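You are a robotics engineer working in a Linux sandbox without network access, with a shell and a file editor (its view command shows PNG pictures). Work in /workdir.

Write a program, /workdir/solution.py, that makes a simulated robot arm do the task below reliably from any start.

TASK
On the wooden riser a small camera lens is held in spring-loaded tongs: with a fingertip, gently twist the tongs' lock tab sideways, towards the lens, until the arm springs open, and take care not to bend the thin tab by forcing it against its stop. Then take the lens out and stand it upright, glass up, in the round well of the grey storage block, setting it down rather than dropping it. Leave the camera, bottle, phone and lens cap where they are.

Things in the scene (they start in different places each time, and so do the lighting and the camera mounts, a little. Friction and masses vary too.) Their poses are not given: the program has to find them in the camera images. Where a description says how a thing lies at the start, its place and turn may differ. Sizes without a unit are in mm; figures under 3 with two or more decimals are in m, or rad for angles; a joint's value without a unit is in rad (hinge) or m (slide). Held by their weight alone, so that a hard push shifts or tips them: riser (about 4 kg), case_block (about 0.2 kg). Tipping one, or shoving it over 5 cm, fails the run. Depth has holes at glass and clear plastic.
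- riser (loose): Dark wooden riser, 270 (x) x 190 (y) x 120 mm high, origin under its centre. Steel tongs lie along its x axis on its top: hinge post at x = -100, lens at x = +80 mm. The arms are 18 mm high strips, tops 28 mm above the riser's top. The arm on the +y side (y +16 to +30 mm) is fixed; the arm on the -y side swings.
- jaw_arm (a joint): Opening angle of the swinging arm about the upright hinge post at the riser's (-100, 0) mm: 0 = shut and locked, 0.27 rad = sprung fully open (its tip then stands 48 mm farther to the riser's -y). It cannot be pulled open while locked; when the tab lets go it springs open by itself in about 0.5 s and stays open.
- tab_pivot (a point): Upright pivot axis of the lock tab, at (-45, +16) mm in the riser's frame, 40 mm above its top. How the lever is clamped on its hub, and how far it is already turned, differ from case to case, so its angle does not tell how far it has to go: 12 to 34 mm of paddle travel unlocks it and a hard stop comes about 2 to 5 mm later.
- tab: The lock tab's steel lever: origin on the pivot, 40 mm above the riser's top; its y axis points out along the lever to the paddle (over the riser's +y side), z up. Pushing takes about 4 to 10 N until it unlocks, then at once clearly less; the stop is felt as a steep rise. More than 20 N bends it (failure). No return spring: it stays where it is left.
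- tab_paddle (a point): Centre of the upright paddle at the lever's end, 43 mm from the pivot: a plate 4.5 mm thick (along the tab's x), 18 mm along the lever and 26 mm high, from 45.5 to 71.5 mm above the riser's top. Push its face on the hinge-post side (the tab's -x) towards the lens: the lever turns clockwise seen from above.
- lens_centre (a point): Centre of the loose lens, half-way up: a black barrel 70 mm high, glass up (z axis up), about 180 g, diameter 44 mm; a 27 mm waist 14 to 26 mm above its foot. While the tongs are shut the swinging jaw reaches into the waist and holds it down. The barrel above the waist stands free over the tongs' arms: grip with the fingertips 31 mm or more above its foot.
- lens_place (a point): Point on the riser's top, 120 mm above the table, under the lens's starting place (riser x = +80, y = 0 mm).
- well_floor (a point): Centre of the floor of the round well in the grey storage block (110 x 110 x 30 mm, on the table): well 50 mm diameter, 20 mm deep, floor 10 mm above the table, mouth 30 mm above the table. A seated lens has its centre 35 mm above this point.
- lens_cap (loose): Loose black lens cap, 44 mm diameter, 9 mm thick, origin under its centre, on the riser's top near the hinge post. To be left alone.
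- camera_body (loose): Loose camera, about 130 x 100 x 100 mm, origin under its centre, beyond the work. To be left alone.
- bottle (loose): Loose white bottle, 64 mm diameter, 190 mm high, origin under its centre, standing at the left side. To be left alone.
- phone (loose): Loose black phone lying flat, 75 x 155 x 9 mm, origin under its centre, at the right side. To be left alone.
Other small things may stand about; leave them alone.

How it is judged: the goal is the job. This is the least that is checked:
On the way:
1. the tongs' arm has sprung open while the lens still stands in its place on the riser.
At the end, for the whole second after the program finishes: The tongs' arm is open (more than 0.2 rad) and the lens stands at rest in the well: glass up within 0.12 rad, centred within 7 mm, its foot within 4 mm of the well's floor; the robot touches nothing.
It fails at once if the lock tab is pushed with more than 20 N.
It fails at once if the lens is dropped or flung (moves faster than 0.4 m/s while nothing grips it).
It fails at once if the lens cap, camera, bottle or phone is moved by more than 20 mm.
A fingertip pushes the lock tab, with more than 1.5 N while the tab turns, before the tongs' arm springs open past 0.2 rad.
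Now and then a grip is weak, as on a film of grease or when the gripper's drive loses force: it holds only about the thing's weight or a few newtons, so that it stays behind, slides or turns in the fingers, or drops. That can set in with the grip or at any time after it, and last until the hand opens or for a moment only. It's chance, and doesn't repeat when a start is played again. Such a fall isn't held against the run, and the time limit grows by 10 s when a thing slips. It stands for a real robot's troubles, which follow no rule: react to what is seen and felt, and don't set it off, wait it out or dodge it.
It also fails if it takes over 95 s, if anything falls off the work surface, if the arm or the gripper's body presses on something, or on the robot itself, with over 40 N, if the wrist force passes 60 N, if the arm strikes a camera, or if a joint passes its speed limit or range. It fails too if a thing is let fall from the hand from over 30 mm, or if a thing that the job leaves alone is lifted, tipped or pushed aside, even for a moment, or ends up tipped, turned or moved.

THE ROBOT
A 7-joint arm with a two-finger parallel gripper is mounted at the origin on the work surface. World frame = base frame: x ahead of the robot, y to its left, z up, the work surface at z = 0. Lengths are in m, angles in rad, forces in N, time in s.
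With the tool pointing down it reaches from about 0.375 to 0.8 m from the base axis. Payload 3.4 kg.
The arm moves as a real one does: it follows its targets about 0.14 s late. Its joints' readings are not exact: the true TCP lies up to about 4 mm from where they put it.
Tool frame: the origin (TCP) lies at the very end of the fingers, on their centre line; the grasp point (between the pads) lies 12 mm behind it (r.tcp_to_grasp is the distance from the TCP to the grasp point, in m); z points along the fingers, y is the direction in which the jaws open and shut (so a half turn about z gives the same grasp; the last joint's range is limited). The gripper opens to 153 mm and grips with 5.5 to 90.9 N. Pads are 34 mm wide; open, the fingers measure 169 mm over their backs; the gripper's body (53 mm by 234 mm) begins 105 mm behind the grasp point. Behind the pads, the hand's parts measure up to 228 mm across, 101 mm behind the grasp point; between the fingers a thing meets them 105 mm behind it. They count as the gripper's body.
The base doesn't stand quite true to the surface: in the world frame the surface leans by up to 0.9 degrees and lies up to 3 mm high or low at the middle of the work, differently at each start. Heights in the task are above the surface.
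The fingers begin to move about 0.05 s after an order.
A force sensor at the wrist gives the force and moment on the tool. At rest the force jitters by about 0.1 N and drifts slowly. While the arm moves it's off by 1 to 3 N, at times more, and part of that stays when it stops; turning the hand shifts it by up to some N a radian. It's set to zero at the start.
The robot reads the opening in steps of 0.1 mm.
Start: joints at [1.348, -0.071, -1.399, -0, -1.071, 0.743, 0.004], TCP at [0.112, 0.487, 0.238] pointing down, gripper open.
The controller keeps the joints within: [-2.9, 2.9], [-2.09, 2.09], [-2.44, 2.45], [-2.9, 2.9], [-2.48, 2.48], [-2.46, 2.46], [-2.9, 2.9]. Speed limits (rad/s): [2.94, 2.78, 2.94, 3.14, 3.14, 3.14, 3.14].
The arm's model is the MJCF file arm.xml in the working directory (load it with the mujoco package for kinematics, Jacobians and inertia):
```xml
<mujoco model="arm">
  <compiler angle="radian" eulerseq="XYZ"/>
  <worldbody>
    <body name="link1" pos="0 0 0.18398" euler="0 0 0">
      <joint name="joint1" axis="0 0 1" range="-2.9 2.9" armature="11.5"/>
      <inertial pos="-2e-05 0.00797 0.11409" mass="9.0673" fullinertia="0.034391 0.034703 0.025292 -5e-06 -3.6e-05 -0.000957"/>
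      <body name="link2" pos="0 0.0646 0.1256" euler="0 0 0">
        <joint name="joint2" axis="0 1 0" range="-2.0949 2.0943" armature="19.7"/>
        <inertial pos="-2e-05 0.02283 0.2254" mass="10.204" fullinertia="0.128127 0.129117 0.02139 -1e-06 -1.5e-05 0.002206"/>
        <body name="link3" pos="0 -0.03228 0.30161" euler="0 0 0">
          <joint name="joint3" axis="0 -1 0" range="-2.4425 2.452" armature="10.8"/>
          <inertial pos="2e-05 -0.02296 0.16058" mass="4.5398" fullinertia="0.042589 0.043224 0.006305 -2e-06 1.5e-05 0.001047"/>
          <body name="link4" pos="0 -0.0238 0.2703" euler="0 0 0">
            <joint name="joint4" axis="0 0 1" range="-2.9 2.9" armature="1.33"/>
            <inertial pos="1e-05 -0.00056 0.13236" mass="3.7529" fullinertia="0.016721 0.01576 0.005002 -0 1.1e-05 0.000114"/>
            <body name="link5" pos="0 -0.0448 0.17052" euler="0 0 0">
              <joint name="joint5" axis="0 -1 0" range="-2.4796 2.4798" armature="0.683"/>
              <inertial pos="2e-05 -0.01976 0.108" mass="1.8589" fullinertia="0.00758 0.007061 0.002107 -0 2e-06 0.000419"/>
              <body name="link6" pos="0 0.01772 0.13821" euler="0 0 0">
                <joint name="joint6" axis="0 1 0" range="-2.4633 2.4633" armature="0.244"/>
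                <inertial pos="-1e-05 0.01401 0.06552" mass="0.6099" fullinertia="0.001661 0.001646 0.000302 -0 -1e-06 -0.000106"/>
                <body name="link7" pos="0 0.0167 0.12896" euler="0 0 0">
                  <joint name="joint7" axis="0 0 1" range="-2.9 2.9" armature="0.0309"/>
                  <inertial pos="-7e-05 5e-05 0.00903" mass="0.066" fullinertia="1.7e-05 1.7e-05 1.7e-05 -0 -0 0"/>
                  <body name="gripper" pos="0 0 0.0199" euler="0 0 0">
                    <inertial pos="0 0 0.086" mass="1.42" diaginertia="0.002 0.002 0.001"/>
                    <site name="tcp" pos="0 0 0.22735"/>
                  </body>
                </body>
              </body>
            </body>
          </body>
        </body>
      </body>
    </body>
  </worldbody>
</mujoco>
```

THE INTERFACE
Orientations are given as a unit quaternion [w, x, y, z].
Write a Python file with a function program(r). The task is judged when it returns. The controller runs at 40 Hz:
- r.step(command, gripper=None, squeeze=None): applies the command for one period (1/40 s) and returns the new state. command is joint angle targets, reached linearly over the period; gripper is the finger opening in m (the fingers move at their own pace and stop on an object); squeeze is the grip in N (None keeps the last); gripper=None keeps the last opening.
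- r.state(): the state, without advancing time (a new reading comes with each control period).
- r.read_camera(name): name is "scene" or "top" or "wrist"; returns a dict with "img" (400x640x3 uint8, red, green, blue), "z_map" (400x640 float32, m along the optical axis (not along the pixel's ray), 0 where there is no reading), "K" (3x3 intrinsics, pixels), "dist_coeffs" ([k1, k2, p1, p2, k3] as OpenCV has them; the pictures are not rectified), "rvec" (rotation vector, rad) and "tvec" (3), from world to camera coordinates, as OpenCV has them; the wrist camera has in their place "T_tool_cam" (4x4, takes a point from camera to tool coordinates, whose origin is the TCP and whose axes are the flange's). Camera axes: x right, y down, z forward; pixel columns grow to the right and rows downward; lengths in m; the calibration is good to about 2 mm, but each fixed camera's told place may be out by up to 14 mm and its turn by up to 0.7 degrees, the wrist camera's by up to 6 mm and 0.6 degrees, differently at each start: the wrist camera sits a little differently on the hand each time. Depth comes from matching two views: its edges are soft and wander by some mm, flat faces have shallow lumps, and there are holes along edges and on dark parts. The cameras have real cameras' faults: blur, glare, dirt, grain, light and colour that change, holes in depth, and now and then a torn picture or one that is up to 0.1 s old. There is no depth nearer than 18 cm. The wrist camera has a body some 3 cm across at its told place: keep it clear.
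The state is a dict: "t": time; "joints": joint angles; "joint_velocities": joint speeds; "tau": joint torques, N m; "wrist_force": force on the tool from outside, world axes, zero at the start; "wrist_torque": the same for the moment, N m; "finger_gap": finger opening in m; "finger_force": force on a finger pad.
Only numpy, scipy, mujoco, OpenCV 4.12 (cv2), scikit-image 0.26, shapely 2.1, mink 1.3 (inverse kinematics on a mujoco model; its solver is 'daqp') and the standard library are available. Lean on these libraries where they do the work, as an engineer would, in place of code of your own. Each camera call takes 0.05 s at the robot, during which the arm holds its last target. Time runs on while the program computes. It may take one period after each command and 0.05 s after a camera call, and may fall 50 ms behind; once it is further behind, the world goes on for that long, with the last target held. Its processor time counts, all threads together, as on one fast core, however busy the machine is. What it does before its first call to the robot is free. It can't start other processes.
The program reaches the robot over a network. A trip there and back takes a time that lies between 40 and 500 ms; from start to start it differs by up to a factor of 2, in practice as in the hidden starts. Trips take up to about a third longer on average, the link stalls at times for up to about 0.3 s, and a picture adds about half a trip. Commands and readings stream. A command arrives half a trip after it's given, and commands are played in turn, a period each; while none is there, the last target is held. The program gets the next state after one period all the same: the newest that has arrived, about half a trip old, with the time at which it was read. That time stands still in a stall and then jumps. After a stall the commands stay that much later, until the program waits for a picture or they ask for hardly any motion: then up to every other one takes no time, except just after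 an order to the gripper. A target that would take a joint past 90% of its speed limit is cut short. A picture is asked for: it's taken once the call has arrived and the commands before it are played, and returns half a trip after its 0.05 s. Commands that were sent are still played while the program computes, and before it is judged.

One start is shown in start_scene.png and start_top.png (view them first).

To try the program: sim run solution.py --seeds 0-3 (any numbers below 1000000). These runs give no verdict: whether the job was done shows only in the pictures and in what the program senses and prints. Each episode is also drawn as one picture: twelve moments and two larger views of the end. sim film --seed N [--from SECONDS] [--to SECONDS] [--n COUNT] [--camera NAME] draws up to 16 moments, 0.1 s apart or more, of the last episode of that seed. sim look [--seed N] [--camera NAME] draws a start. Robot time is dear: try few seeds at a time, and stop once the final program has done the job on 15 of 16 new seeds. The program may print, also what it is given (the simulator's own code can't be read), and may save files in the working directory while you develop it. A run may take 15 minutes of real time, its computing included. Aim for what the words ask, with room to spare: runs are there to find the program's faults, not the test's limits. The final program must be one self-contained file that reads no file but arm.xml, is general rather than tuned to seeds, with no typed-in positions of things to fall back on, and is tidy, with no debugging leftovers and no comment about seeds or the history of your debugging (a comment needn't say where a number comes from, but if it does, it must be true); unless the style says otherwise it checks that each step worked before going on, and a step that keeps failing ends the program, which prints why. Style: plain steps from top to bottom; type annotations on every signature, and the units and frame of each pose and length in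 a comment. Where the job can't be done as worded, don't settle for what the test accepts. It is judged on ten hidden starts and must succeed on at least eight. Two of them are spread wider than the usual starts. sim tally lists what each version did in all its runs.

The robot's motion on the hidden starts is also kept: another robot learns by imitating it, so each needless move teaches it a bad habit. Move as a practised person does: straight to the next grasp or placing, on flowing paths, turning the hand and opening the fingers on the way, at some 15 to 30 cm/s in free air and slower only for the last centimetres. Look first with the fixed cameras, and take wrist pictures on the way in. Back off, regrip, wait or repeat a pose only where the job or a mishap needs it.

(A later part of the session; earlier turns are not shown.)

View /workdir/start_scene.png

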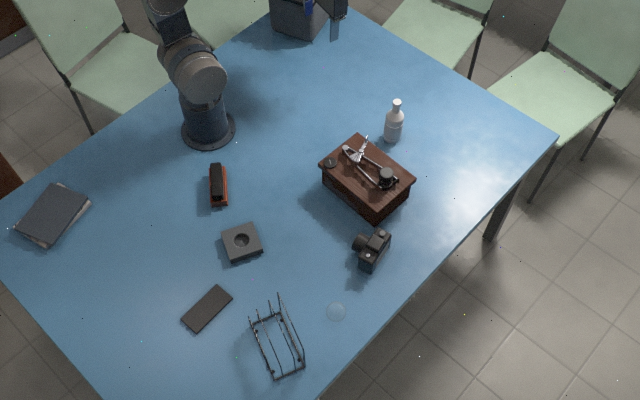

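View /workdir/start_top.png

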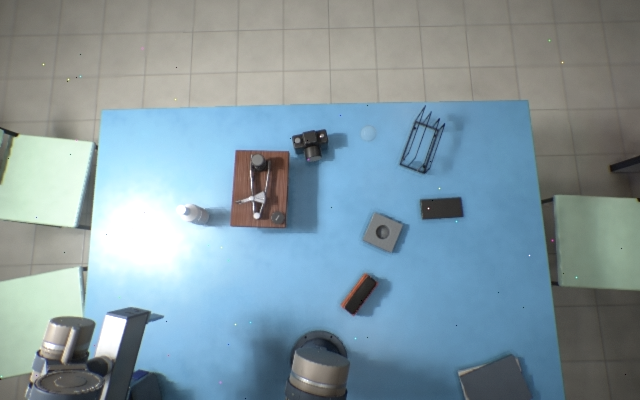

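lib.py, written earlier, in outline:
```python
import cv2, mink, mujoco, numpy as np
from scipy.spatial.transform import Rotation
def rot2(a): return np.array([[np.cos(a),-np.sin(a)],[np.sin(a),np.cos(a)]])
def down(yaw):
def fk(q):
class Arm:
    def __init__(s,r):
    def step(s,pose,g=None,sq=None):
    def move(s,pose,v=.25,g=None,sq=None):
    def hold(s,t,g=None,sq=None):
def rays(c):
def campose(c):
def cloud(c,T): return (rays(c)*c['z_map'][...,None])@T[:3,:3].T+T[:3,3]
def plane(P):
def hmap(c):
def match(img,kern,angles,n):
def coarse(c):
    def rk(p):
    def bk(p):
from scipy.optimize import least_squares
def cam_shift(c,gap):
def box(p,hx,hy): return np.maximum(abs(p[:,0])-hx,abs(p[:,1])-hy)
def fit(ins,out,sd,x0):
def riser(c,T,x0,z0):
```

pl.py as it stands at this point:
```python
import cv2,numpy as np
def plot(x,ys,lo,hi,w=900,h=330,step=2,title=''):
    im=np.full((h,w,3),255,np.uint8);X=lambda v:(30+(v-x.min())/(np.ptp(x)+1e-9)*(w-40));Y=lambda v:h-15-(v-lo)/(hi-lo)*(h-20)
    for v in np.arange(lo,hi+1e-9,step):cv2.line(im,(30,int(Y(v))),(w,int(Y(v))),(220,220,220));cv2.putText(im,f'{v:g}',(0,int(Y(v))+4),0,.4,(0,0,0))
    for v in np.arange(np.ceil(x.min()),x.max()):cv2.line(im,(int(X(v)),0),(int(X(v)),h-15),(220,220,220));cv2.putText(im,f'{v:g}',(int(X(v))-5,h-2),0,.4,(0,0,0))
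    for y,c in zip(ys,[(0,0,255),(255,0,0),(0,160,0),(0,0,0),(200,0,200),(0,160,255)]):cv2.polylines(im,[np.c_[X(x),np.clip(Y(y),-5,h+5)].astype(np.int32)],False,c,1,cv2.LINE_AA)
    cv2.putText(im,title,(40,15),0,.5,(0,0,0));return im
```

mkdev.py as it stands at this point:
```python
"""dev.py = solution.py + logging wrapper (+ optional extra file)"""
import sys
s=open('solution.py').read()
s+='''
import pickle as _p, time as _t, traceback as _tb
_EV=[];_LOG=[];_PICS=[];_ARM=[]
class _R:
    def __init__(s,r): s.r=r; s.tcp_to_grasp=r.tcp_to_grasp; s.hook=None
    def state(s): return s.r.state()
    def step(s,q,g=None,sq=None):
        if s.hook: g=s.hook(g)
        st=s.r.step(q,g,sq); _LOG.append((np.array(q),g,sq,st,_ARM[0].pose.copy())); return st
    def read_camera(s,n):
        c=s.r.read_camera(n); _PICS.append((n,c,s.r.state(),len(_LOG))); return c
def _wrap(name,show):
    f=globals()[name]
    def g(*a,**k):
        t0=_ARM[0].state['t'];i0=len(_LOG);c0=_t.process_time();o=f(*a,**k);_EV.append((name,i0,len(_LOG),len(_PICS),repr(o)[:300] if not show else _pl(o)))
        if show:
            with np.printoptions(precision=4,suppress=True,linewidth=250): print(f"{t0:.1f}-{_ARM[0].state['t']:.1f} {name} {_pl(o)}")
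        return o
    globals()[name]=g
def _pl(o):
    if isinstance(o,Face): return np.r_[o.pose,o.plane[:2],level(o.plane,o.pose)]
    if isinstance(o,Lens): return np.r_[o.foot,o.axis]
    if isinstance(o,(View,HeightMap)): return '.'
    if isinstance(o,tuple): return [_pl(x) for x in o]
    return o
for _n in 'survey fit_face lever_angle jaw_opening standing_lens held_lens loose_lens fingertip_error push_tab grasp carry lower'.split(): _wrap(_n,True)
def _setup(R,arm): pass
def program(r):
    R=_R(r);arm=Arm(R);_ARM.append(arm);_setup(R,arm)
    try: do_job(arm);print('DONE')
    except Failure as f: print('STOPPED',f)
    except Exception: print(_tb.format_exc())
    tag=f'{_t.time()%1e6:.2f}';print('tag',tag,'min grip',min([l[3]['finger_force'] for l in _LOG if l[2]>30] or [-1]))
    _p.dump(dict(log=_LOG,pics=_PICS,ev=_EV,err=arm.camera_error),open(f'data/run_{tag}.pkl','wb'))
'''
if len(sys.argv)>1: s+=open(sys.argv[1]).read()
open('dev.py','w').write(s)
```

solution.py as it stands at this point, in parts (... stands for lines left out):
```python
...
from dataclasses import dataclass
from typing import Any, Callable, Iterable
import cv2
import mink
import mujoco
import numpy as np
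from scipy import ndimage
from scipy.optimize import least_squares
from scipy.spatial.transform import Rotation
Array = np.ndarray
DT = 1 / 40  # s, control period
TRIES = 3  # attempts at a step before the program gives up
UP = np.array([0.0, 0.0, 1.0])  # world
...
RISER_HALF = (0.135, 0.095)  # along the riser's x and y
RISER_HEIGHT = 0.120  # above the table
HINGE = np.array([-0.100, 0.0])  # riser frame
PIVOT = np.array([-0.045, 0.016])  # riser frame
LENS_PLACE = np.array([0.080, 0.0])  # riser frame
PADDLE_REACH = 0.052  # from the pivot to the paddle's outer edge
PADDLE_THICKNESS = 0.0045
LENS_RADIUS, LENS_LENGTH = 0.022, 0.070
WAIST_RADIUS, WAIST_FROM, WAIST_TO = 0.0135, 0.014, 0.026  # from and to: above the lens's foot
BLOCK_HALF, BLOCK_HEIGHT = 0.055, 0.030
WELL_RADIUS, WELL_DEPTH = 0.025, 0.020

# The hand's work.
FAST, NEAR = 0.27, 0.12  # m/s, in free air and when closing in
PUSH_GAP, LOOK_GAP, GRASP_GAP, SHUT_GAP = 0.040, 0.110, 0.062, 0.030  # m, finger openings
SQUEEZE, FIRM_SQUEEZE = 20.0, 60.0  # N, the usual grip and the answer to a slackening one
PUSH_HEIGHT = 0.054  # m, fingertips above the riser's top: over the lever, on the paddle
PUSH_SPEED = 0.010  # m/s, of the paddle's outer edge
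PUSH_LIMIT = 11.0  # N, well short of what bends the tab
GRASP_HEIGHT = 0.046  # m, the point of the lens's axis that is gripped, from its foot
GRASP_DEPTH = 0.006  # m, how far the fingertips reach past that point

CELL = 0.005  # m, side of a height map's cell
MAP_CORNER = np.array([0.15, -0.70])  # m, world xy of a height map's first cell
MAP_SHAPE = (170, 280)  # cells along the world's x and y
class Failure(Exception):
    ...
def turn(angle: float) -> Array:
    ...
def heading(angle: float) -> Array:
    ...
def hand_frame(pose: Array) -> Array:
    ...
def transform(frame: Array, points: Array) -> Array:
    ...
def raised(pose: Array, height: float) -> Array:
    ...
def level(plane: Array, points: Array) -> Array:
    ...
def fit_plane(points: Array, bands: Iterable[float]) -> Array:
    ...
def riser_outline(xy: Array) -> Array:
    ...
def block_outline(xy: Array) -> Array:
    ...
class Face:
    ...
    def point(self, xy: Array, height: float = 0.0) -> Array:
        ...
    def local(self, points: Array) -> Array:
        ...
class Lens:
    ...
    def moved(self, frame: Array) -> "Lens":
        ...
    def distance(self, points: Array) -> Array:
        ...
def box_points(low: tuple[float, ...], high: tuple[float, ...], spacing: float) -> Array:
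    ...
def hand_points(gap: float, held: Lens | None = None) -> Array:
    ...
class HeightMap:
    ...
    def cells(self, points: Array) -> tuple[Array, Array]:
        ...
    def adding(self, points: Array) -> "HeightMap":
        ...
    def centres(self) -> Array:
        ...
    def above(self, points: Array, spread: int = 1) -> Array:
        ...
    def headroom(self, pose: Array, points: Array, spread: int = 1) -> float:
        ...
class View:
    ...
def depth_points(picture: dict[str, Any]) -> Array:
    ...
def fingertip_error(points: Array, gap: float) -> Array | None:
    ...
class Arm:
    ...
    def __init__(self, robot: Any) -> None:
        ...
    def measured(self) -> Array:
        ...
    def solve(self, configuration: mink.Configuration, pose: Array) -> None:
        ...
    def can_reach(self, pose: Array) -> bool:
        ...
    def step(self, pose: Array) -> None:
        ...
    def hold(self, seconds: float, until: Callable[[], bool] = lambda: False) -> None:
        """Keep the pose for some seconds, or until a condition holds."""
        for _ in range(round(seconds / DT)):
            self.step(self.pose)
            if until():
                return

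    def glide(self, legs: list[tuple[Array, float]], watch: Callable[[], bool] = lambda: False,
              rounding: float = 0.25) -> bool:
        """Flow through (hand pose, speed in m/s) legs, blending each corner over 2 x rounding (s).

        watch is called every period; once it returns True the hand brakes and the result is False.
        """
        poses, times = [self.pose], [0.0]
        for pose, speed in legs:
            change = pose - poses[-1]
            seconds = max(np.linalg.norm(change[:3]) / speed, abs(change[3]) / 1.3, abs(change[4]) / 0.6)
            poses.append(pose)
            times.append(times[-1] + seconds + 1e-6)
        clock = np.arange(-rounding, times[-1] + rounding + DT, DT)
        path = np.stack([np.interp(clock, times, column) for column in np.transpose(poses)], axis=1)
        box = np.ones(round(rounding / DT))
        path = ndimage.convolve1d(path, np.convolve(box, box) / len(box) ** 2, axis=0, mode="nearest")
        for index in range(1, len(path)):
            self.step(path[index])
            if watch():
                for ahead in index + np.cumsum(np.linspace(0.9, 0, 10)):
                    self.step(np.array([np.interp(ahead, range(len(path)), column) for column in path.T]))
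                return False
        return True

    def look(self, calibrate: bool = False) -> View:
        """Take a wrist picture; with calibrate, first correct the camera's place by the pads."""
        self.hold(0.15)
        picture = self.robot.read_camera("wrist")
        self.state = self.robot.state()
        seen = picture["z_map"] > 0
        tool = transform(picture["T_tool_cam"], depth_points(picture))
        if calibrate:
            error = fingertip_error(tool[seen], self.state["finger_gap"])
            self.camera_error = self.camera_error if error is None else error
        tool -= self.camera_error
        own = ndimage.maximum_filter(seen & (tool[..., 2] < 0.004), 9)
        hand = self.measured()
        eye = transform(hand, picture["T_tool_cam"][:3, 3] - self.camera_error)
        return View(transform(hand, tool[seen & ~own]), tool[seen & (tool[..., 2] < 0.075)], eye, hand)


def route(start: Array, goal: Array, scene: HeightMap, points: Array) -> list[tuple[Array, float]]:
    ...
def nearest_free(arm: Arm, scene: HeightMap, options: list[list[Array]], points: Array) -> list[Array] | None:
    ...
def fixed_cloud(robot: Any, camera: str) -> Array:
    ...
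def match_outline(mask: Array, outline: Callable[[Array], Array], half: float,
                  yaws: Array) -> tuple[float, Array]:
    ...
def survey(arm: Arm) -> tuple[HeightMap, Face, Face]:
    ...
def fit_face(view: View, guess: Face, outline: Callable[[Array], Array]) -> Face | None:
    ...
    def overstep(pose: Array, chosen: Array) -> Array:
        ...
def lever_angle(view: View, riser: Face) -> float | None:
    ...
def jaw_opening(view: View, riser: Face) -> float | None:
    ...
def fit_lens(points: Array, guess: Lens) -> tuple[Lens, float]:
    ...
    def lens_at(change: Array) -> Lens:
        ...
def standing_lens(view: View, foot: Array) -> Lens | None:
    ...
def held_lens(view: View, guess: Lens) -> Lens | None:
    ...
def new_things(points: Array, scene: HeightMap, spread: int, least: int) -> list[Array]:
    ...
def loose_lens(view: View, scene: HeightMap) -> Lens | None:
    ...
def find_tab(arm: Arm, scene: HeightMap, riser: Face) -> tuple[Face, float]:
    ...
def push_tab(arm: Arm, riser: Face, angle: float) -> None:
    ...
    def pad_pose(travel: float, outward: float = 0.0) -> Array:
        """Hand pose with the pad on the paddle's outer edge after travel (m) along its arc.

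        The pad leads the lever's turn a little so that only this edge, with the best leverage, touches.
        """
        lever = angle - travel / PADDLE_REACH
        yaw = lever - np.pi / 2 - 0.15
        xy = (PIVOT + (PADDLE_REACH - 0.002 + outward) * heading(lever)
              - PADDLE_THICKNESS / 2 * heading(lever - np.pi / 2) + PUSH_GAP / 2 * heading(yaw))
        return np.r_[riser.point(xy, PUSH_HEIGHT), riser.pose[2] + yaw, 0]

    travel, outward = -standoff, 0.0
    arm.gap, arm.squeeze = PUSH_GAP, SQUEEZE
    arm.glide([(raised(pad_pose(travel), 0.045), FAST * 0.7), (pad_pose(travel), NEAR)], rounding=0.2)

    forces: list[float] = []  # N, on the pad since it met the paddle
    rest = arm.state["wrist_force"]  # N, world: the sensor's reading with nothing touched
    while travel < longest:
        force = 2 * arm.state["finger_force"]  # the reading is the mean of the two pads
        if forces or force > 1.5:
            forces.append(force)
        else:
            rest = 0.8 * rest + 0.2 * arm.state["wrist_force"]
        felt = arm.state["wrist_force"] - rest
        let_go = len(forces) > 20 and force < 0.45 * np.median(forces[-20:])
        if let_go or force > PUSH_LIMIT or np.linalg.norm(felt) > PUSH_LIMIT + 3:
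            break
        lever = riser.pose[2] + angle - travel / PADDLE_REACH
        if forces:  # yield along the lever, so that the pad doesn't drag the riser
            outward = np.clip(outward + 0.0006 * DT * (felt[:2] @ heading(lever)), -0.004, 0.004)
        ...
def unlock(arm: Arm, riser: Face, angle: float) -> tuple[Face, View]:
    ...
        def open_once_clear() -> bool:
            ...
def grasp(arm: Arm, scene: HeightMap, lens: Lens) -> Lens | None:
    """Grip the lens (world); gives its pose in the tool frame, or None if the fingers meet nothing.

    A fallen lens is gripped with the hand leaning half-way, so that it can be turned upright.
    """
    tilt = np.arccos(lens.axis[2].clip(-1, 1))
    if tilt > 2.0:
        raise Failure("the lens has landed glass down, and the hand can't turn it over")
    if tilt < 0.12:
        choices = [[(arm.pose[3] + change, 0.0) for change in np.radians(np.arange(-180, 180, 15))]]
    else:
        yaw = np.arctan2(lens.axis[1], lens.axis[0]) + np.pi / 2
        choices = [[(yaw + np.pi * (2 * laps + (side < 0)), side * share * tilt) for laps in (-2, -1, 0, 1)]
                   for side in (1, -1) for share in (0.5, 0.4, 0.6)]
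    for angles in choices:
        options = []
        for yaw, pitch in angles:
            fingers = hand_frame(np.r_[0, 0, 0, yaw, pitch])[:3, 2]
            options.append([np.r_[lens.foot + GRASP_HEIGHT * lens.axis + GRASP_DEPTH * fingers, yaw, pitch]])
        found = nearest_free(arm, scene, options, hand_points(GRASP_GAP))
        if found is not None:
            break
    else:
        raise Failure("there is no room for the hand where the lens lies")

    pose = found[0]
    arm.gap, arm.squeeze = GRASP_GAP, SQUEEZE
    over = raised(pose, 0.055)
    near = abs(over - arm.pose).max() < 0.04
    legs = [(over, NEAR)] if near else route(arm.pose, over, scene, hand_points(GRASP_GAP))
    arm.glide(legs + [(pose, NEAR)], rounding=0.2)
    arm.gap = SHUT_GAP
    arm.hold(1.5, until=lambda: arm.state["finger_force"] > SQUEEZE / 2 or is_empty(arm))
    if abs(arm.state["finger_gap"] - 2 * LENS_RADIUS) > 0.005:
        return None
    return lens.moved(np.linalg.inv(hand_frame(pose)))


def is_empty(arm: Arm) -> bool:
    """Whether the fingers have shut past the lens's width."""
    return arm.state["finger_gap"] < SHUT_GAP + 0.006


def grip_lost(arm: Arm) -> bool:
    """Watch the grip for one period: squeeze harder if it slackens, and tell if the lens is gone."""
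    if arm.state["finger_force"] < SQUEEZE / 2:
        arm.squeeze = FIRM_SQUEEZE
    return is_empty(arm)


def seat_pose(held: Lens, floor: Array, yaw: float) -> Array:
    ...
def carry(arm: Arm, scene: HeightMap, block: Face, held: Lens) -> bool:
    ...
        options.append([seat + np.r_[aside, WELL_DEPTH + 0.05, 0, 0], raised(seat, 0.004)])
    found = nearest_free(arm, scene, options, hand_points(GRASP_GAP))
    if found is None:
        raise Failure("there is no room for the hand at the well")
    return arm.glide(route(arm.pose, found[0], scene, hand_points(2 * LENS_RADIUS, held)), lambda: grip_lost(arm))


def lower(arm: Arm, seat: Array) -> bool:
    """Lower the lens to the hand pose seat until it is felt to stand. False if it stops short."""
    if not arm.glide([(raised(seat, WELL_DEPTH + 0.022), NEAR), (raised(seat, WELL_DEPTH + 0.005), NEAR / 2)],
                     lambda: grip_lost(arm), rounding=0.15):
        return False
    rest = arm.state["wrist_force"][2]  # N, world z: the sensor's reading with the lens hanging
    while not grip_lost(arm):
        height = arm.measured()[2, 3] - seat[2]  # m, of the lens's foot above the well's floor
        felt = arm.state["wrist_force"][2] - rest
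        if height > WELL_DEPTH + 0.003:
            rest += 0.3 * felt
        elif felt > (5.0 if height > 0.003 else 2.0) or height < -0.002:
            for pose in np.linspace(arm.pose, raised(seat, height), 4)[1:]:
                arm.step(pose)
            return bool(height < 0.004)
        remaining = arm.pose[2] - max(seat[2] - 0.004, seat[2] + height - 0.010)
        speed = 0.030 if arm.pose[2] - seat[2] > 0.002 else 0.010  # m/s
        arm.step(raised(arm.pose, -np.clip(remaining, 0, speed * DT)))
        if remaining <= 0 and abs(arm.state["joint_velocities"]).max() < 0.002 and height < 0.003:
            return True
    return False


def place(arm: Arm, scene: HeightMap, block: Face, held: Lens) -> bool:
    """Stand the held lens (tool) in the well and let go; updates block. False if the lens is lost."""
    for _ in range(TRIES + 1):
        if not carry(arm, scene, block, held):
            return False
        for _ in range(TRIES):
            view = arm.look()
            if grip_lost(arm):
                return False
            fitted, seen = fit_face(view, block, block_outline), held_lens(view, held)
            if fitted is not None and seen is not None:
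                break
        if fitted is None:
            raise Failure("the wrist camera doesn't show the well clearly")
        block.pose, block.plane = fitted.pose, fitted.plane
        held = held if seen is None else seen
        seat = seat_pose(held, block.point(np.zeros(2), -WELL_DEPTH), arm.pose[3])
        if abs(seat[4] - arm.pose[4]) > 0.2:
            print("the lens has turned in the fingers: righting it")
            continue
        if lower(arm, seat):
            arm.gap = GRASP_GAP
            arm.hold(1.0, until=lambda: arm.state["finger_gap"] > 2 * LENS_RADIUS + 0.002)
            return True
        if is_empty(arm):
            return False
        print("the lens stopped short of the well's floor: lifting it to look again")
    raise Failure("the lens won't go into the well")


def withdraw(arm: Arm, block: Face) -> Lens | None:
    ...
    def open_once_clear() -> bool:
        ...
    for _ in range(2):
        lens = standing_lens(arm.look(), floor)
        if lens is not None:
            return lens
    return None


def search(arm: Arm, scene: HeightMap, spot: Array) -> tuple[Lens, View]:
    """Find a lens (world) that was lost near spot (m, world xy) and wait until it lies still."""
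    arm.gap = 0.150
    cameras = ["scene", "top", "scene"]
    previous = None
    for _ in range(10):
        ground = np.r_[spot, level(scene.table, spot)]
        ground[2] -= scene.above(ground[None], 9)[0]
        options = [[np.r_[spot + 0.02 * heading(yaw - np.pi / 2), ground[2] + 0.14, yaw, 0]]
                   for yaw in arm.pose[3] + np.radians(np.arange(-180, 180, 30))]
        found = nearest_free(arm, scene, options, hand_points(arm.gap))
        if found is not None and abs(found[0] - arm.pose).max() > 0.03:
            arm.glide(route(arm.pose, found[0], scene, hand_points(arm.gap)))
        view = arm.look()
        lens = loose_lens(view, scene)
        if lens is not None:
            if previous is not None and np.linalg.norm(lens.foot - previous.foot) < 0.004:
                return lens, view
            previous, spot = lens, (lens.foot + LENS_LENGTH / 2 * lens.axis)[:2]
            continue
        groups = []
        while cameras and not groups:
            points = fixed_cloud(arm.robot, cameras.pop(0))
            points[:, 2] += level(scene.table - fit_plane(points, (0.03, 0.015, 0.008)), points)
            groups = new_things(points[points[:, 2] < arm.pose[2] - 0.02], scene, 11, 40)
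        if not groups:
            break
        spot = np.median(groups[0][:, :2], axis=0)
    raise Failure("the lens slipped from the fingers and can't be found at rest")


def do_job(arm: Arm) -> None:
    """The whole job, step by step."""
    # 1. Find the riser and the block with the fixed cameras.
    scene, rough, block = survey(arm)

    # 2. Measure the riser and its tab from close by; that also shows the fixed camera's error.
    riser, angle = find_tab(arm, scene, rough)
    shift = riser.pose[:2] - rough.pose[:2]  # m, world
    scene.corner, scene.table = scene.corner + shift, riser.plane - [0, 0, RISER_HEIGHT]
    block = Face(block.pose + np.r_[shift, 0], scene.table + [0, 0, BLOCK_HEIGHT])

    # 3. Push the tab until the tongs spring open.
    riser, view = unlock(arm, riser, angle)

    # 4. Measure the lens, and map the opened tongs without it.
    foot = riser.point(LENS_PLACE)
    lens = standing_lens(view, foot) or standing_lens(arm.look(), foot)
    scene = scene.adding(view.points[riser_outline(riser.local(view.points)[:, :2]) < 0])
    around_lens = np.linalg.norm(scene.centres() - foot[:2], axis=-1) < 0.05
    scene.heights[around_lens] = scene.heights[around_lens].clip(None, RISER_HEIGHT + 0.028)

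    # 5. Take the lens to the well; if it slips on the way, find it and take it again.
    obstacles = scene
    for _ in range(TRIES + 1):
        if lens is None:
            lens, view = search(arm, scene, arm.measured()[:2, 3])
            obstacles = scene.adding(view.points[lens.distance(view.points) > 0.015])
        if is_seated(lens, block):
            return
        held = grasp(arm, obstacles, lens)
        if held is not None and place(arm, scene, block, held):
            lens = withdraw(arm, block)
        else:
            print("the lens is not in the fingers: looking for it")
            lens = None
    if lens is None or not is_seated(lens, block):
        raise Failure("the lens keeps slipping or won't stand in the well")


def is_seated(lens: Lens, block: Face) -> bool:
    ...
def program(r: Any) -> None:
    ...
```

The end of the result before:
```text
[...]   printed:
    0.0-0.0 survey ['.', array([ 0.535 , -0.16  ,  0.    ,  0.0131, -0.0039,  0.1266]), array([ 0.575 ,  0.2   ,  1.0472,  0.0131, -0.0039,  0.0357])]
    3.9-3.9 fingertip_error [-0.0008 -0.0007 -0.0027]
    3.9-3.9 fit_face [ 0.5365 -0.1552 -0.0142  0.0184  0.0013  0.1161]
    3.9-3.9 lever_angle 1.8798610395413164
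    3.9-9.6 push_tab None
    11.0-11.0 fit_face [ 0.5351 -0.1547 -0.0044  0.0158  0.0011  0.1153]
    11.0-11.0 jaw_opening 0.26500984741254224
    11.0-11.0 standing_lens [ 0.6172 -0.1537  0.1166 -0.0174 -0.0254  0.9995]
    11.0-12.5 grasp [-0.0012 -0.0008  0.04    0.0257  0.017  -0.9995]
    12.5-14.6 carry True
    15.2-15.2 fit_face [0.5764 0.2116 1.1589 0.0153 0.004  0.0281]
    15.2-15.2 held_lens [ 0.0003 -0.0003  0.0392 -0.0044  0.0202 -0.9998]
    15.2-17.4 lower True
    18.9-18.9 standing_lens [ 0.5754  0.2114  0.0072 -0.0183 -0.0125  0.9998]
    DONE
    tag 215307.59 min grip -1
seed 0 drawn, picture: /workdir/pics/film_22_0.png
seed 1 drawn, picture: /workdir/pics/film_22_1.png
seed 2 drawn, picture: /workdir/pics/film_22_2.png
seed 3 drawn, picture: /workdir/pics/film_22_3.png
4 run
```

```bash
cd /workdir; cat > vr.py <<'E'
import lib,glob,pickle,sys,numpy as np,cv2
from pl import plot
fs=sorted(glob.glob('data/run_*'))[-int(sys.argv[1]):] if len(sys.argv[1])<3 else [f'data/run_{a}.pkl' for a in sys.argv[1:]]
rows=[]
for f in fs:
    d=pickle.load(open(f,'rb'));L=d['log'];t=np.array([l[3]['t'] for l in L]);F=np.array([l[3]['wrist_force'] for l in L]);ff=np.array([l[3]['finger_force'] for l in L])
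    P=np.array([lib.fk(l[3]['joints'])[:3,3] for l in L]);C=np.array([l[4][:3] for l in L]);g=np.array([l[3]['finger_gap'] for l in L])
    v=np.r_[0,np.linalg.norm(np.diff(C,axis=0),axis=1)*40]
    a=plot(t,[F[:,0],F[:,1],F[:,2],ff,v*100,g*200],-10,36,1200,400,title=f)
    e=[e for e in d['ev'] if e[0]=='lower']
    if e:
        s=slice(e[-1][1]+10,e[-1][2]+25);z=P[s,2].min()
        b=plot(t[s],[(P[s,0]-C[e[-1][2]-1,0])*1e3,(P[s,1]-C[e[-1][2]-1,1])*1e3,F[s,2],(P[s,2]-z)*1e3,(C[s,2]-z)*1e3,np.hypot(*(F[s,:2]-F[s.start,:2]).T)],-6,36,700,400)
    else: b=np.zeros((400,700,3),np.uint8)
    rows.append(np.hstack([a,b]))
cv2.imwrite('m.png',np.vstack(rows))
E
python vr.py 4
```

View /workdir/m.png

View /workdir/pics/film_22_2.png

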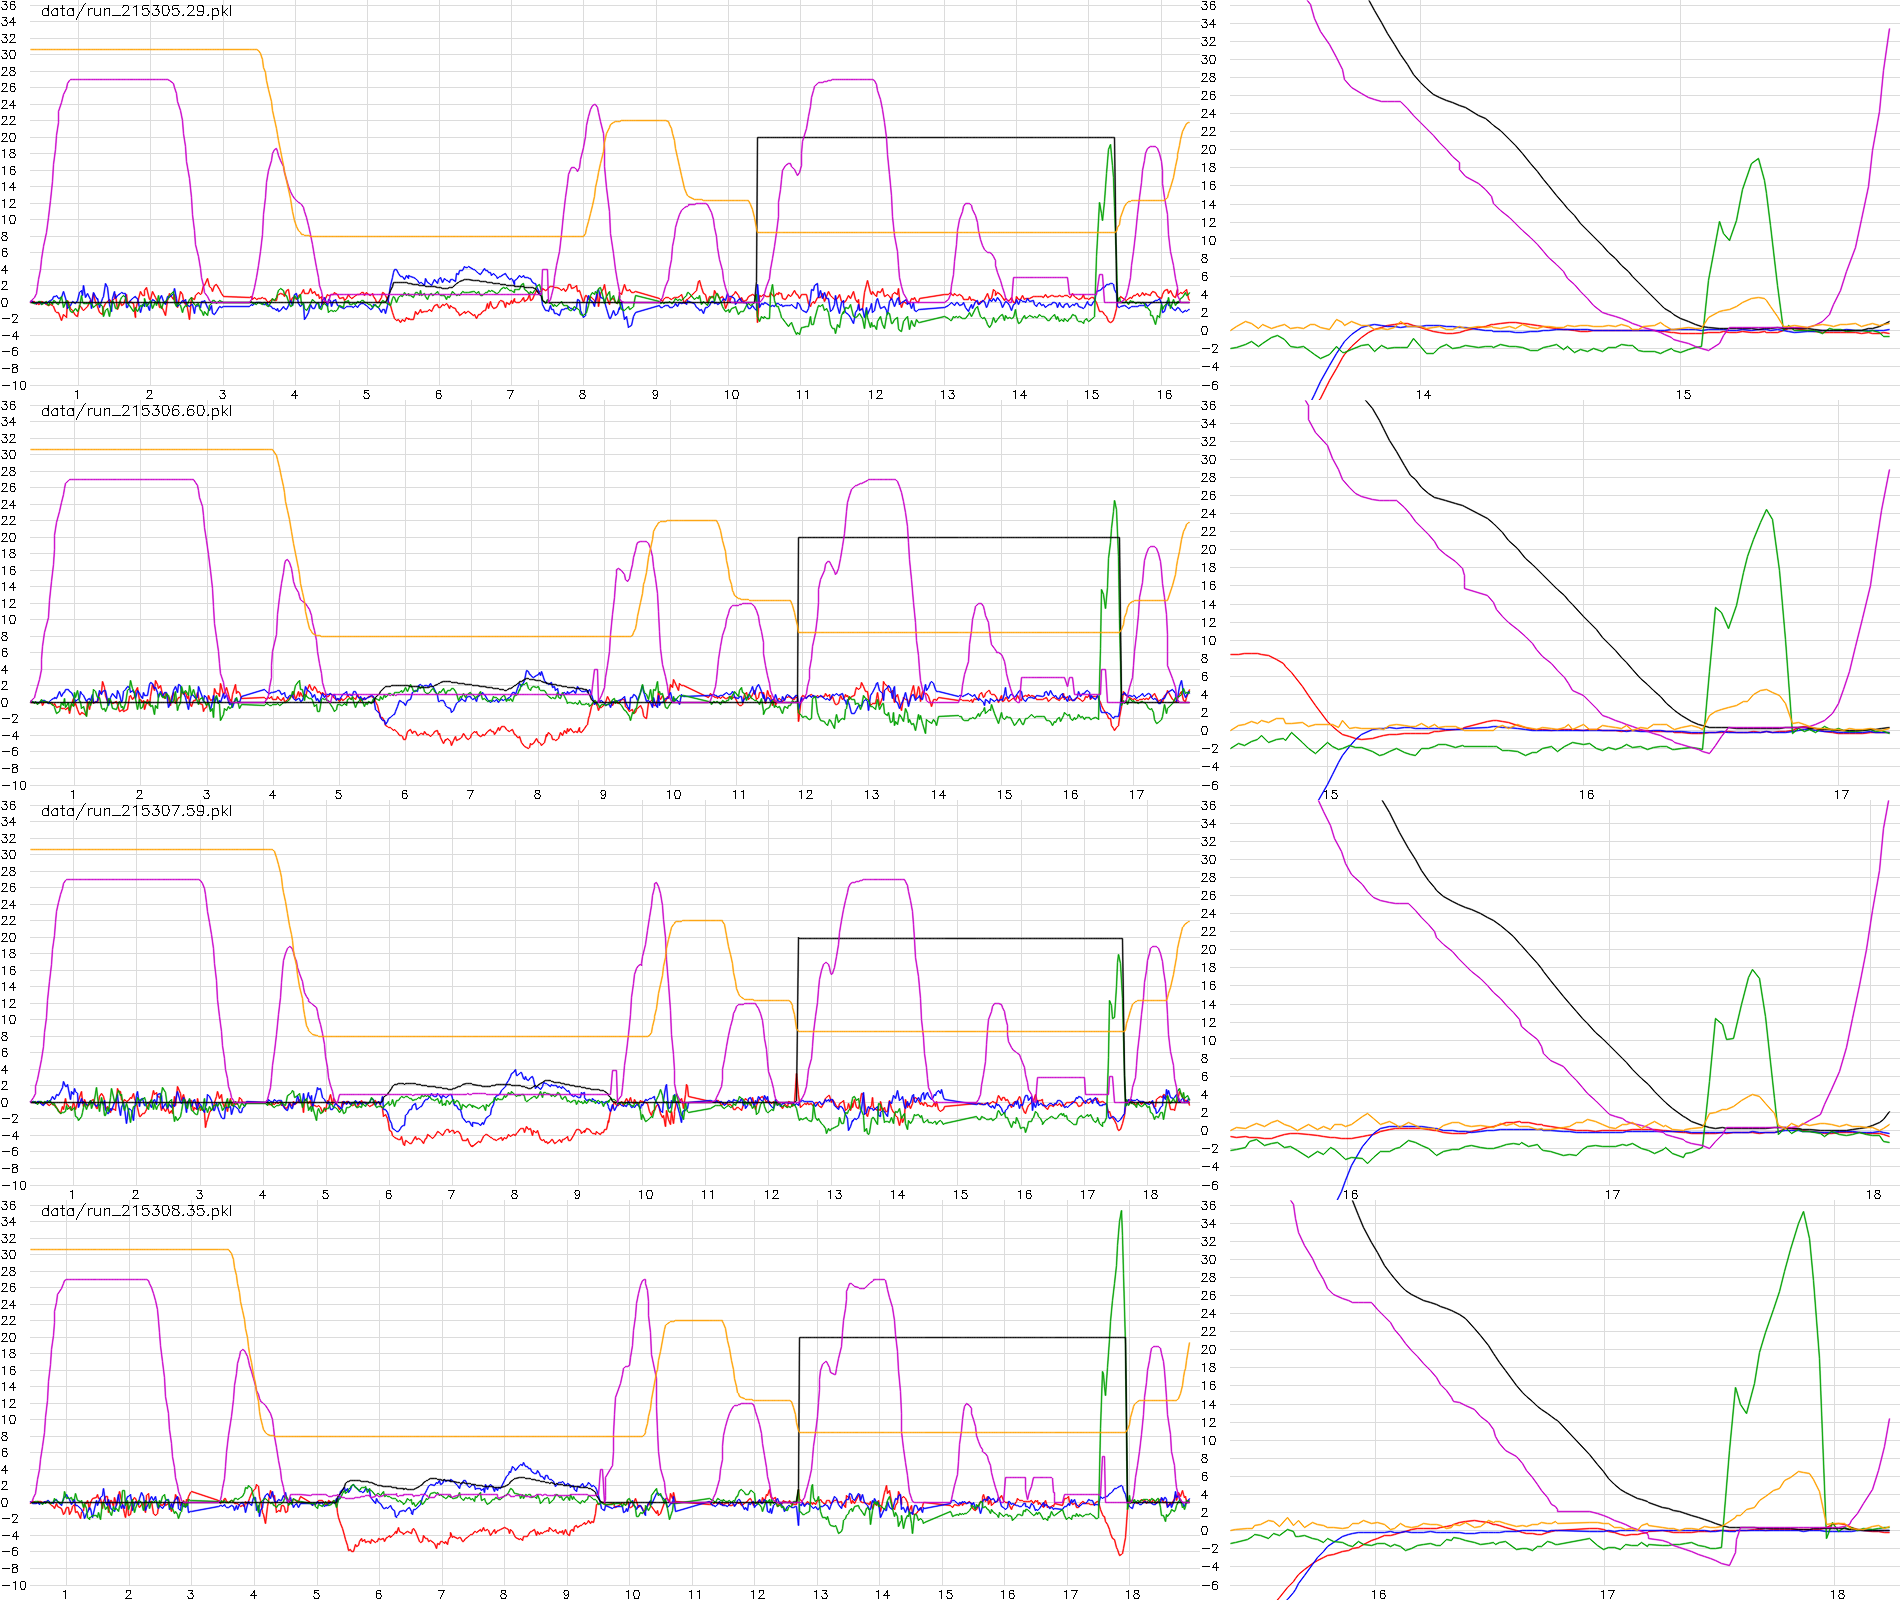

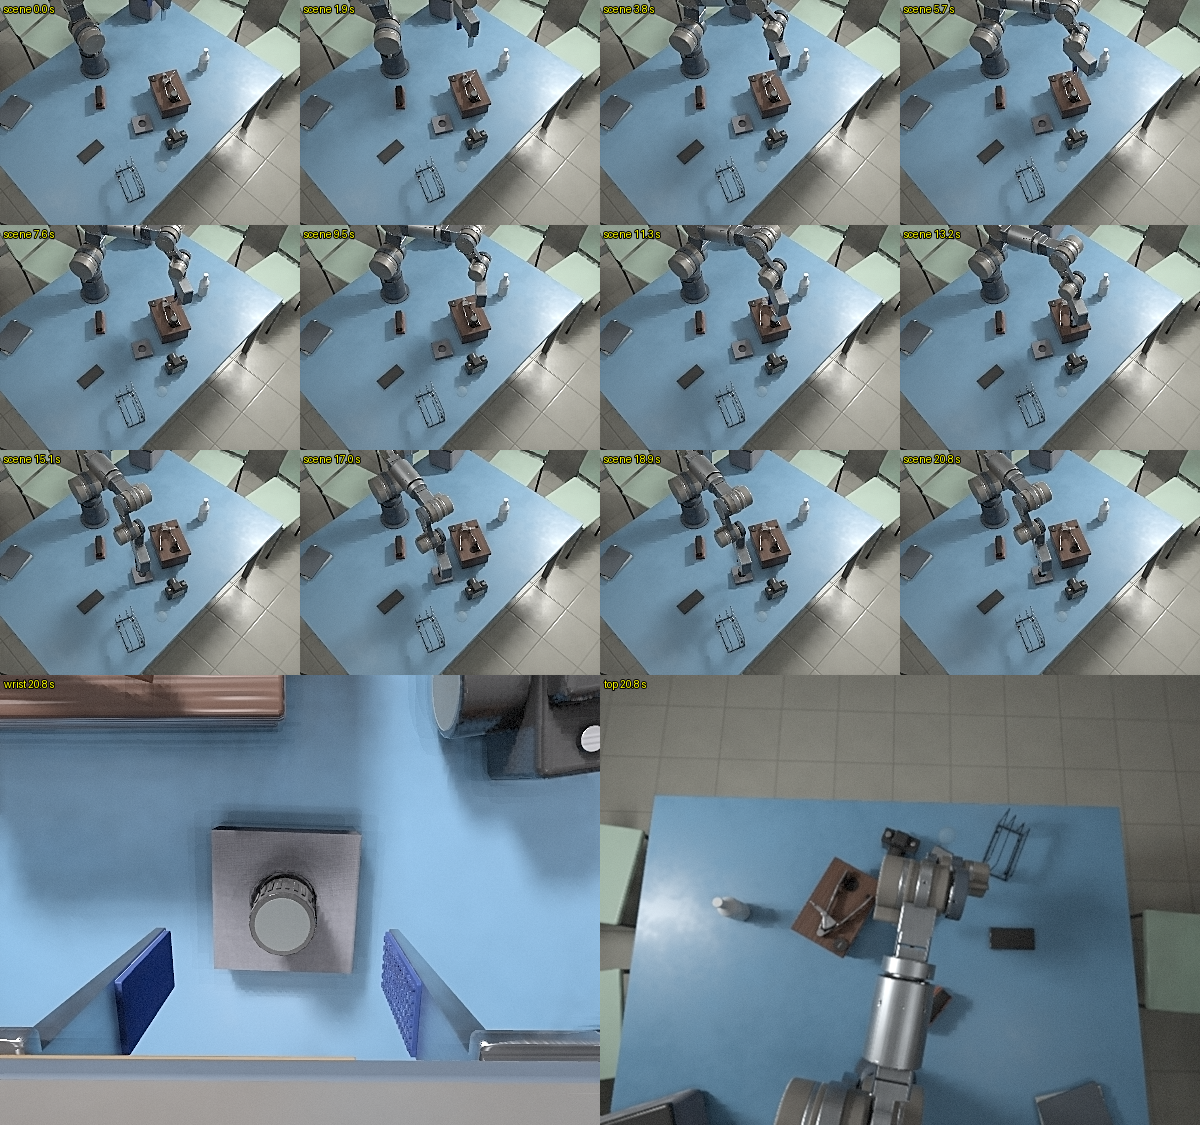

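```bash
cd /workdir; cat > ed.py <<'E'
def edit(*pairs):
    s=open('/workdir/solution.py').read()
    for p in pairs:
        if len(p)==2:
            assert s.count(p[0])==1,(s.count(p[0]),p[0]); s=s.replace(*p)
        else:
            i=s.index(p[0]);j=s.index(p[1],i);s=s[:i]+p[2]+s[j:]
    open('/workdir/solution.py','w').write(s)
E
python - <<'E'
from ed import edit
edit(
("    def glide(self","    def look(self",'''    def plan(self, legs: list[tuple[Array, float]], rounding: float) -> Array:
        """Hand poses, one a period, through (hand pose, speed in m/s) legs.

        Each corner, the start and the stop are blended over 2 x rounding (s).
        """
        poses, times = [self.pose], [0.0]
        for pose, speed in legs:
            change = pose - poses[-1]
            seconds = max(np.linalg.norm(change[:3]) / speed, abs(change[3]) / 1.3, abs(change[4]) / 0.6)
            poses.append(pose)
            times.append(times[-1] + seconds + 1e-6)
        clock = np.arange(-rounding, times[-1] + rounding + DT, DT)
        path = np.stack([np.interp(clock, times, column) for column in np.transpose(poses)], axis=1)
        box = np.ones(round(rounding / DT))
        return ndimage.convolve1d(path, np.convolve(box, box) / len(box) ** 2, axis=0, mode="nearest")[2:-1]

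    def glide(self, legs: list[tuple[Array, float]], watch: Callable[[], bool] = lambda: False,
              rounding: float = 0.25) -> bool:
        """Follow the plan through legs. If watch, asked every period, says True: brake and give False."""
        path = self.plan(legs, rounding)
        for index, pose in enumerate(path):
            self.step(pose)
            if watch():
                for ahead in index + np.cumsum(np.linspace(0.9, 0, 10)):
                    self.step(np.array([np.interp(ahead, range(len(path)), column) for column in path.T]))
                return False
        return True

'''),
("def lower(","def place(",'''def lower(arm: Arm, seat: Array) -> bool:
    """Lower the lens to the hand pose seat until it is felt to stand. False if lost or stopped short."""
    profile = [(WELL_DEPTH + 0.022, NEAR), (WELL_DEPTH + 0.006, 0.06), (0.005, 0.035),
               (0.001, 0.015), (-0.004, 0.003)]  # (m above the seat, m/s on the way there)
    rest = arm.state["wrist_force"][2]  # N, world z: the sensor's reading with the lens hanging
    for pose in arm.plan([(raised(seat, height), speed) for height, speed in profile], rounding=0.15):
        arm.step(pose)
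        if grip_lost(arm):
            return False
        height = arm.measured()[2, 3] - seat[2]  # m, of the lens's foot above the well's floor
        felt = arm.state["wrist_force"][2] - rest
        if felt > (5.0 if height > 0.003 else 1.5):
            for eased in np.linspace(arm.pose, raised(seat, height), 4)[1:]:
                arm.step(eased)
            return bool(height < 0.004)
        rest += 0.05 * felt
    return True


'''),
("0.0006 * DT","0.0002 * DT"),
("0.062, 0.030  #","0.062, 0.034  #"),
("20.0, 60.0  #","15.0, 45.0  #"),
("SHUT_GAP + 0.006","SHUT_GAP + 0.005"),
("        choices = [[(arm.pose[3] + change","        lens = Lens(lens.foot + GRASP_HEIGHT * (lens.axis - UP), UP)\n        choices = [[(arm.pose[3] + change"),
('''        arm.squeeze = FIRM_SQUEEZE
''','''        arm.squeeze = FIRM_SQUEEZE
    if is_empty(arm):
        arm.gap = GRASP_GAP
'''),
('''    """Watch the grip for one period: squeeze harder if it slackens, and tell if the lens is gone."""''','''    """Watch the grip: squeeze harder if it slackens; if the lens is gone, open the hand and say so."""'''),
('''        arm.gap = GRASP_GAP
    return is_empty(arm)''','''        arm.gap = GRASP_GAP
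    return arm.gap == GRASP_GAP'''),
("        if is_empty(arm):\n            return False\n        print(\"the lens stopped","        if grip_lost(arm):\n            return False\n        print(\"the lens stopped"),
("def search(","def do_job(",'''def search(arm: Arm, scene: HeightMap) -> tuple[Lens, View]:
    """Find a lost lens and go over it; gives it (world) once it is seen twice in the same place."""
    arm.gap = GRASP_GAP
    rise = 0.10 - scene.above(arm.pose[None, :3], 21)[0]  # m, to where the fingers can open wide
    if rise > 0.01:
        arm.glide([(raised(arm.pose, rise), FAST * 0.7)])
    arm.gap = LOOK_GAP
    cameras = ["scene", "top", "scene"]
    previous = None
    for _ in range(10):
        view = arm.look()
        lens = loose_lens(view, scene)
        if lens is not None:
            if previous is not None and np.linalg.norm(lens.foot - previous.foot) < 0.005:
                return lens, view
            previous, spot = lens, lens.foot + LENS_LENGTH / 2 * lens.axis
        else:
            groups = []
            while cameras and not groups:
                points = fixed_cloud(arm.robot, cameras.pop(0))
                points[:, 2] += level(scene.table - fit_plane(points, (0.03, 0.015, 0.008)), points)
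                groups = new_things(points[points[:, 2] < arm.pose[2] - 0.02], scene, 11, 40)
            if not groups:
                break
            spot = np.median(groups[0], axis=0)
        options = [[np.r_[spot[:2] + 0.015 * heading(yaw - np.pi / 2), spot[2] + 0.10, yaw, 0]]
                   for yaw in arm.pose[3] + np.radians(np.arange(-180, 180, 30))]
        found = nearest_free(arm, scene, options + [[raised(pose, 0.1)] for pose, in options],
                             hand_points(LOOK_GAP))
        if found is None:
            raise Failure("the lens has rolled out of reach")
        if abs(found[0] - arm.pose).max() > 0.03:
            arm.glide(route(arm.pose, found[0], scene, hand_points(LOOK_GAP)))
    raise Failure("the lens slipped from the fingers and can't be found at rest")


'''),
("search(arm, scene, arm.measured()[:2, 3])","search(arm, scene)"),
)
E
sed -i "s/^for _n in 'survey fit_face lever_angle jaw_opening standing_lens held_lens loose_lens fingertip_error push_tab/for _n in 'jaw_opening standing_lens held_lens loose_lens/" mkdev.py
python mkdev.py; sim run dev.py --seeds 4-15 | grep -v drawn
```

```text
seed 4: ran (20.37 s, 0.51 s of it while the program computed)
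  peaks (forces smoothed over 0.04 s; joint_speed as a share of its limit): {'wrist_N': 6.7, 'joint_speed': 0.4}
  printed:
    10.5-10.5 jaw_opening 0.2671811478742556
    10.5-10.5 standing_lens [ 0.5698  0.2739  0.1197  0.0071 -0.0086  0.9999]
    10.5-11.9 grasp [-0.    0.    0.04 -0.    0.   -1.  ]
    11.9-14.7 carry True
    15.1-15.1 held_lens [ 0.0005  0.0006  0.0391 -0.0119 -0.0103 -0.9999]
    15.1-17.4 lower True
    19.0-19.0 standing_lens [ 0.5743 -0.2159  0.0099  0.0191 -0.0161  0.9997]
    DONE
    tag 215421.13 min grip -1
seed 5: stopped at 17.52 s: the arm or the gripper's body pressed on something with over 40 N (17.52 s, 0.89 s of it while the program computed)
  peaks (forces smoothed over 0.04 s; joint_speed as a share of its limit): {'wrist_N': 24.6, 'joint_speed': 0.46}
  printed:
    9.6-9.6 jaw_opening 0.26248322326098317
    9.6-9.6 standing_lens [ 0.6215 -0.3077  0.114  -0.0075 -0.036   0.9993]
    9.6-11.1 grasp [-0.    0.    0.04 -0.    0.   -1.  ]
    11.1-12.1 carry False
    the lens is not in the fingers: looking for it
    13.1-13.1 loose_lens [ 0.2669 -0.1818  0.0521  0.203   0.2503 -0.9466]
    15.6-15.6 loose_lens [ 0.2245 -0.1493  0.0444  0.7734 -0.6339  0.0057]
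    16.3-16.3 loose_lens [ 0.0742 -0.0053 -0.001  -0.4183 -0.8917 -0.1726]
seed 6: ran (19.97 s, 0.37 s of it while the program computed)
  peaks (forces smoothed over 0.04 s; joint_speed as a share of its limit): {'wrist_N': 7.29, 'joint_speed': 0.44}
  printed:
    9.7-9.7 jaw_opening 0.26329693075120164
    9.7-9.7 standing_lens [ 0.6113  0.2832  0.1212  0.0386 -0.0356  0.9986]
    9.7-11.2 grasp [ 0.    0.    0.04 -0.    0.   -1.  ]
    11.2-14.1 carry True
    14.6-14.6 held_lens [ 0.0002  0.0006  0.0382 -0.009  -0.0161 -0.9998]
    14.6-17.0 lower True
    18.6-18.6 standing_lens [ 0.6646 -0.2233  0.0092  0.0216 -0.0193  0.9996]
    DONE
    tag 215420.45 min grip -1
seed 7: ran (19.62 s, 0.39 s of it while the program computed)
  peaks (forces smoothed over 0.04 s; joint_speed as a share of its limit): {'wrist_N': 6.28, 'joint_speed': 0.41}
  printed:
    9.7-9.7 jaw_opening 0.2643083822970951
    9.7-9.7 standing_lens [ 0.6159 -0.2831  0.1175 -0.0028 -0.016   0.9999]
    9.7-11.1 grasp [-0.    0.    0.04  0.    0.   -1.  ]
    11.1-14.2 carry True
    14.7-14.7 held_lens [-0.0008  0.0001  0.0394  0.0123  0.0056 -0.9999]
    14.7-16.9 lower True
    18.3-18.3 standing_lens [ 0.4089  0.2927  0.0123 -0.0218 -0.0173  0.9996]
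    DONE
    tag 215419.85 min grip -1
seed 8: ran (18.58 s, 0.39 s of it while the program computed)
  peaks (forces smoothed over 0.04 s; joint_speed as a share of its limit): {'wrist_N': 10.2, 'joint_speed': 0.38}
  printed:
    8.8-8.8 jaw_opening 0.2631187276780549
    8.8-8.8 standing_lens [ 0.5644  0.3244  0.1177  0.0077 -0.0091  0.9999]
    8.8-10.3 grasp [ 0.    0.    0.04  0.    0.   -1.  ]
    10.3-12.8 carry True
    13.4-13.4 held_lens [ 0.0006 -0.0003  0.0392 -0.0062  0.0049 -1.    ]
    13.4-15.6 lower True
    17.2-17.2 standing_lens [ 0.4531 -0.0989  0.0078  0.0111 -0.0137  0.9998]
    DONE
    tag 215450.16 min grip -1
seed 9: ran (18.46 s, 0.38 s of it while the program computed)
  peaks (forces smoothed over 0.04 s; joint_speed as a share of its limit): {'wrist_N': 6.07, 'joint_speed': 0.3}
  printed:
    8.9-8.9 jaw_opening 0.26393221550074436
    8.9-8.9 standing_lens [ 0.5495 -0.2888  0.1192 -0.0079 -0.0184  0.9998]
    8.9-10.3 grasp [ 0.    0.    0.04 -0.    0.   -1.  ]
    10.3-12.5 carry True
    13.0-13.0 held_lens [ 0.0008  0.0006  0.0395 -0.0058 -0.0042 -1.    ]
    13.0-15.6 lower True
    17.1-17.1 standing_lens [ 0.6573  0.0913  0.0056 -0.0002 -0.0208  0.9998]
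    DONE
    tag 215450.05 min grip -1
seed 10: ran (20.69 s, 0.35 s of it while the program computed)
  peaks (forces smoothed over 0.04 s; joint_speed as a share of its limit): {'wrist_N': 7.88, 'joint_speed': 0.51}
  printed:
    10.9-10.9 jaw_opening 0.26010663543184215
    10.9-10.9 standing_lens [ 0.5491  0.0314  0.1203 -0.0019 -0.0271  0.9996]
    10.9-12.5 grasp [ 0.    0.    0.04 -0.    0.   -1.  ]
    12.5-14.6 carry True
    15.2-15.2 held_lens [ 0.001   0.0003  0.0394 -0.0057 -0.0079 -1.    ]
    15.2-17.8 lower True
    19.3-19.3 standing_lens [ 0.4613 -0.2565  0.009   0.0007 -0.0243  0.9997]
    DONE
    tag 215453.83 min grip -1
seed 11: ran (18.41 s, 0.47 s of it while the program computed)
  peaks (forces smoothed over 0.04 s; joint_speed as a share of its limit): {'wrist_N': 8.31, 'joint_speed': 0.37}
  printed:
    8.7-8.7 jaw_opening 0.257574209588881
    8.7-8.7 standing_lens [ 0.5516  0.0655  0.1156 -0.0118 -0.0049  0.9999]
    8.7-10.1 grasp [ 0.   -0.    0.04 -0.    0.   -1.  ]
    10.1-12.4 carry True
    12.7-12.7 held_lens [ 0.0001 -0.0009  0.0399 -0.0012  0.019  -0.9998]
    12.7-15.4 lower True
    17.0-17.0 standing_lens [ 0.3761 -0.2399  0.0057 -0.0286 -0.0045  0.9996]
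    DONE
    tag 215458.87 min grip -1
seed 12: ran (20.62 s, 0.43 s of it while the program computed)
  peaks (forces smoothed over 0.04 s; joint_speed as a share of its limit): {'wrist_N': 5.95, 'joint_speed': 0.31}
  printed:
    10.4-10.4 jaw_opening 0.2650659682841807
    10.4-10.4 standing_lens [ 0.5385 -0.3233  0.1217  0.0005 -0.0079  1.    ]
    10.4-11.9 grasp [ 0.    0.    0.04  0.    0.   -1.  ]
    11.9-14.8 carry True
    15.3-15.3 held_lens [ 0.0014 -0.0009  0.0389 -0.013   0.0242 -0.9996]
    15.3-17.7 lower True
    19.2-19.2 standing_lens [ 0.6052  0.2735  0.0076 -0.0236 -0.0124  0.9996]
    DONE
    tag 215482.35 min grip -1
seed 13: ran (24.89 s, 0.68 s of it while the program computed)
  peaks (forces smoothed over 0.04 s; joint_speed as a share of its limit): {'wrist_N': 6.4, 'joint_speed': 0.3}
  printed:
    9.1-9.1 jaw_opening 0.267570480188817
    9.1-9.1 standing_lens [ 0.6192 -0.1416  0.1183  0.0021 -0.0182  0.9998]
    9.1-10.6 grasp [ 0.   -0.    0.04  0.    0.   -1.  ]
    10.6-11.6 carry False
    the lens is not in the fingers: looking for it
    12.7-12.7 loose_lens [ 0.618  -0.1406  0.1165  0.0098 -0.0179  0.9998]
    14.3-14.3 loose_lens [ 0.6177 -0.1408  0.1186  0.0057 -0.0259  0.9996]
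    14.3-16.0 grasp [-0.    0.    0.04  0.    0.   -1.  ]
    16.0-18.4 carry True
    18.9-18.9 held_lens [ 0.001   0.0001  0.0397  0.0072 -0.0039 -1.    ]
    18.9-21.5 lower True
    23.5-23.5 standing_lens [ 0.652   0.3039  0.009   0.0103 -0.0241  0.9997]
    DONE
    tag 215520.08 min grip 0.0
seed 14: ran (20.24 s, 0.39 s of it while the program computed)
  peaks (forces smoothed over 0.04 s; joint_speed as a share of its limit): {'wrist_N': 9.12, 'joint_speed': 0.32}
  printed:
    10.5-10.5 jaw_opening 0.2630063153942521
    10.5-10.5 standing_lens [ 0.5756 -0.1178  0.1191 -0.0069 -0.0003  1.    ]
    10.5-12.0 grasp [-0.    0.    0.04  0.    0.   -1.  ]
    12.0-14.1 carry True
    14.5-14.5 held_lens [ 0.0021 -0.      0.0395 -0.0243  0.0033 -0.9997]
    14.5-17.1 lower True
    18.9-18.9 standing_lens [ 0.6186  0.2391  0.0067  0.0019 -0.0062  1.    ]
    DONE
    tag 215486.30 min grip -1
seed 15: ran (20.32 s, 0.38 s of it while the program computed)
  peaks (forces smoothed over 0.04 s; joint_speed as a share of its limit): {'wrist_N': 6.91, 'joint_speed': 0.51}
  printed:
    10.6-10.6 jaw_opening 0.26132817458407875
    10.6-10.6 standing_lens [ 0.5531  0.0713  0.118   0.0009 -0.0192  0.9998]
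    10.6-12.2 grasp [-0.    0.    0.04 -0.    0.   -1.  ]
    12.2-14.7 carry True
    15.1-15.1 held_lens [-0.0004  0.0006  0.0396  0.0036 -0.009  -1.    ]
    15.1-17.5 lower True
    19.0-19.0 standing_lens [ 0.4556 -0.3419  0.0026  0.0004  0.006   1.    ]
    DONE
    tag 215490.78 min grip -1
12 run
```

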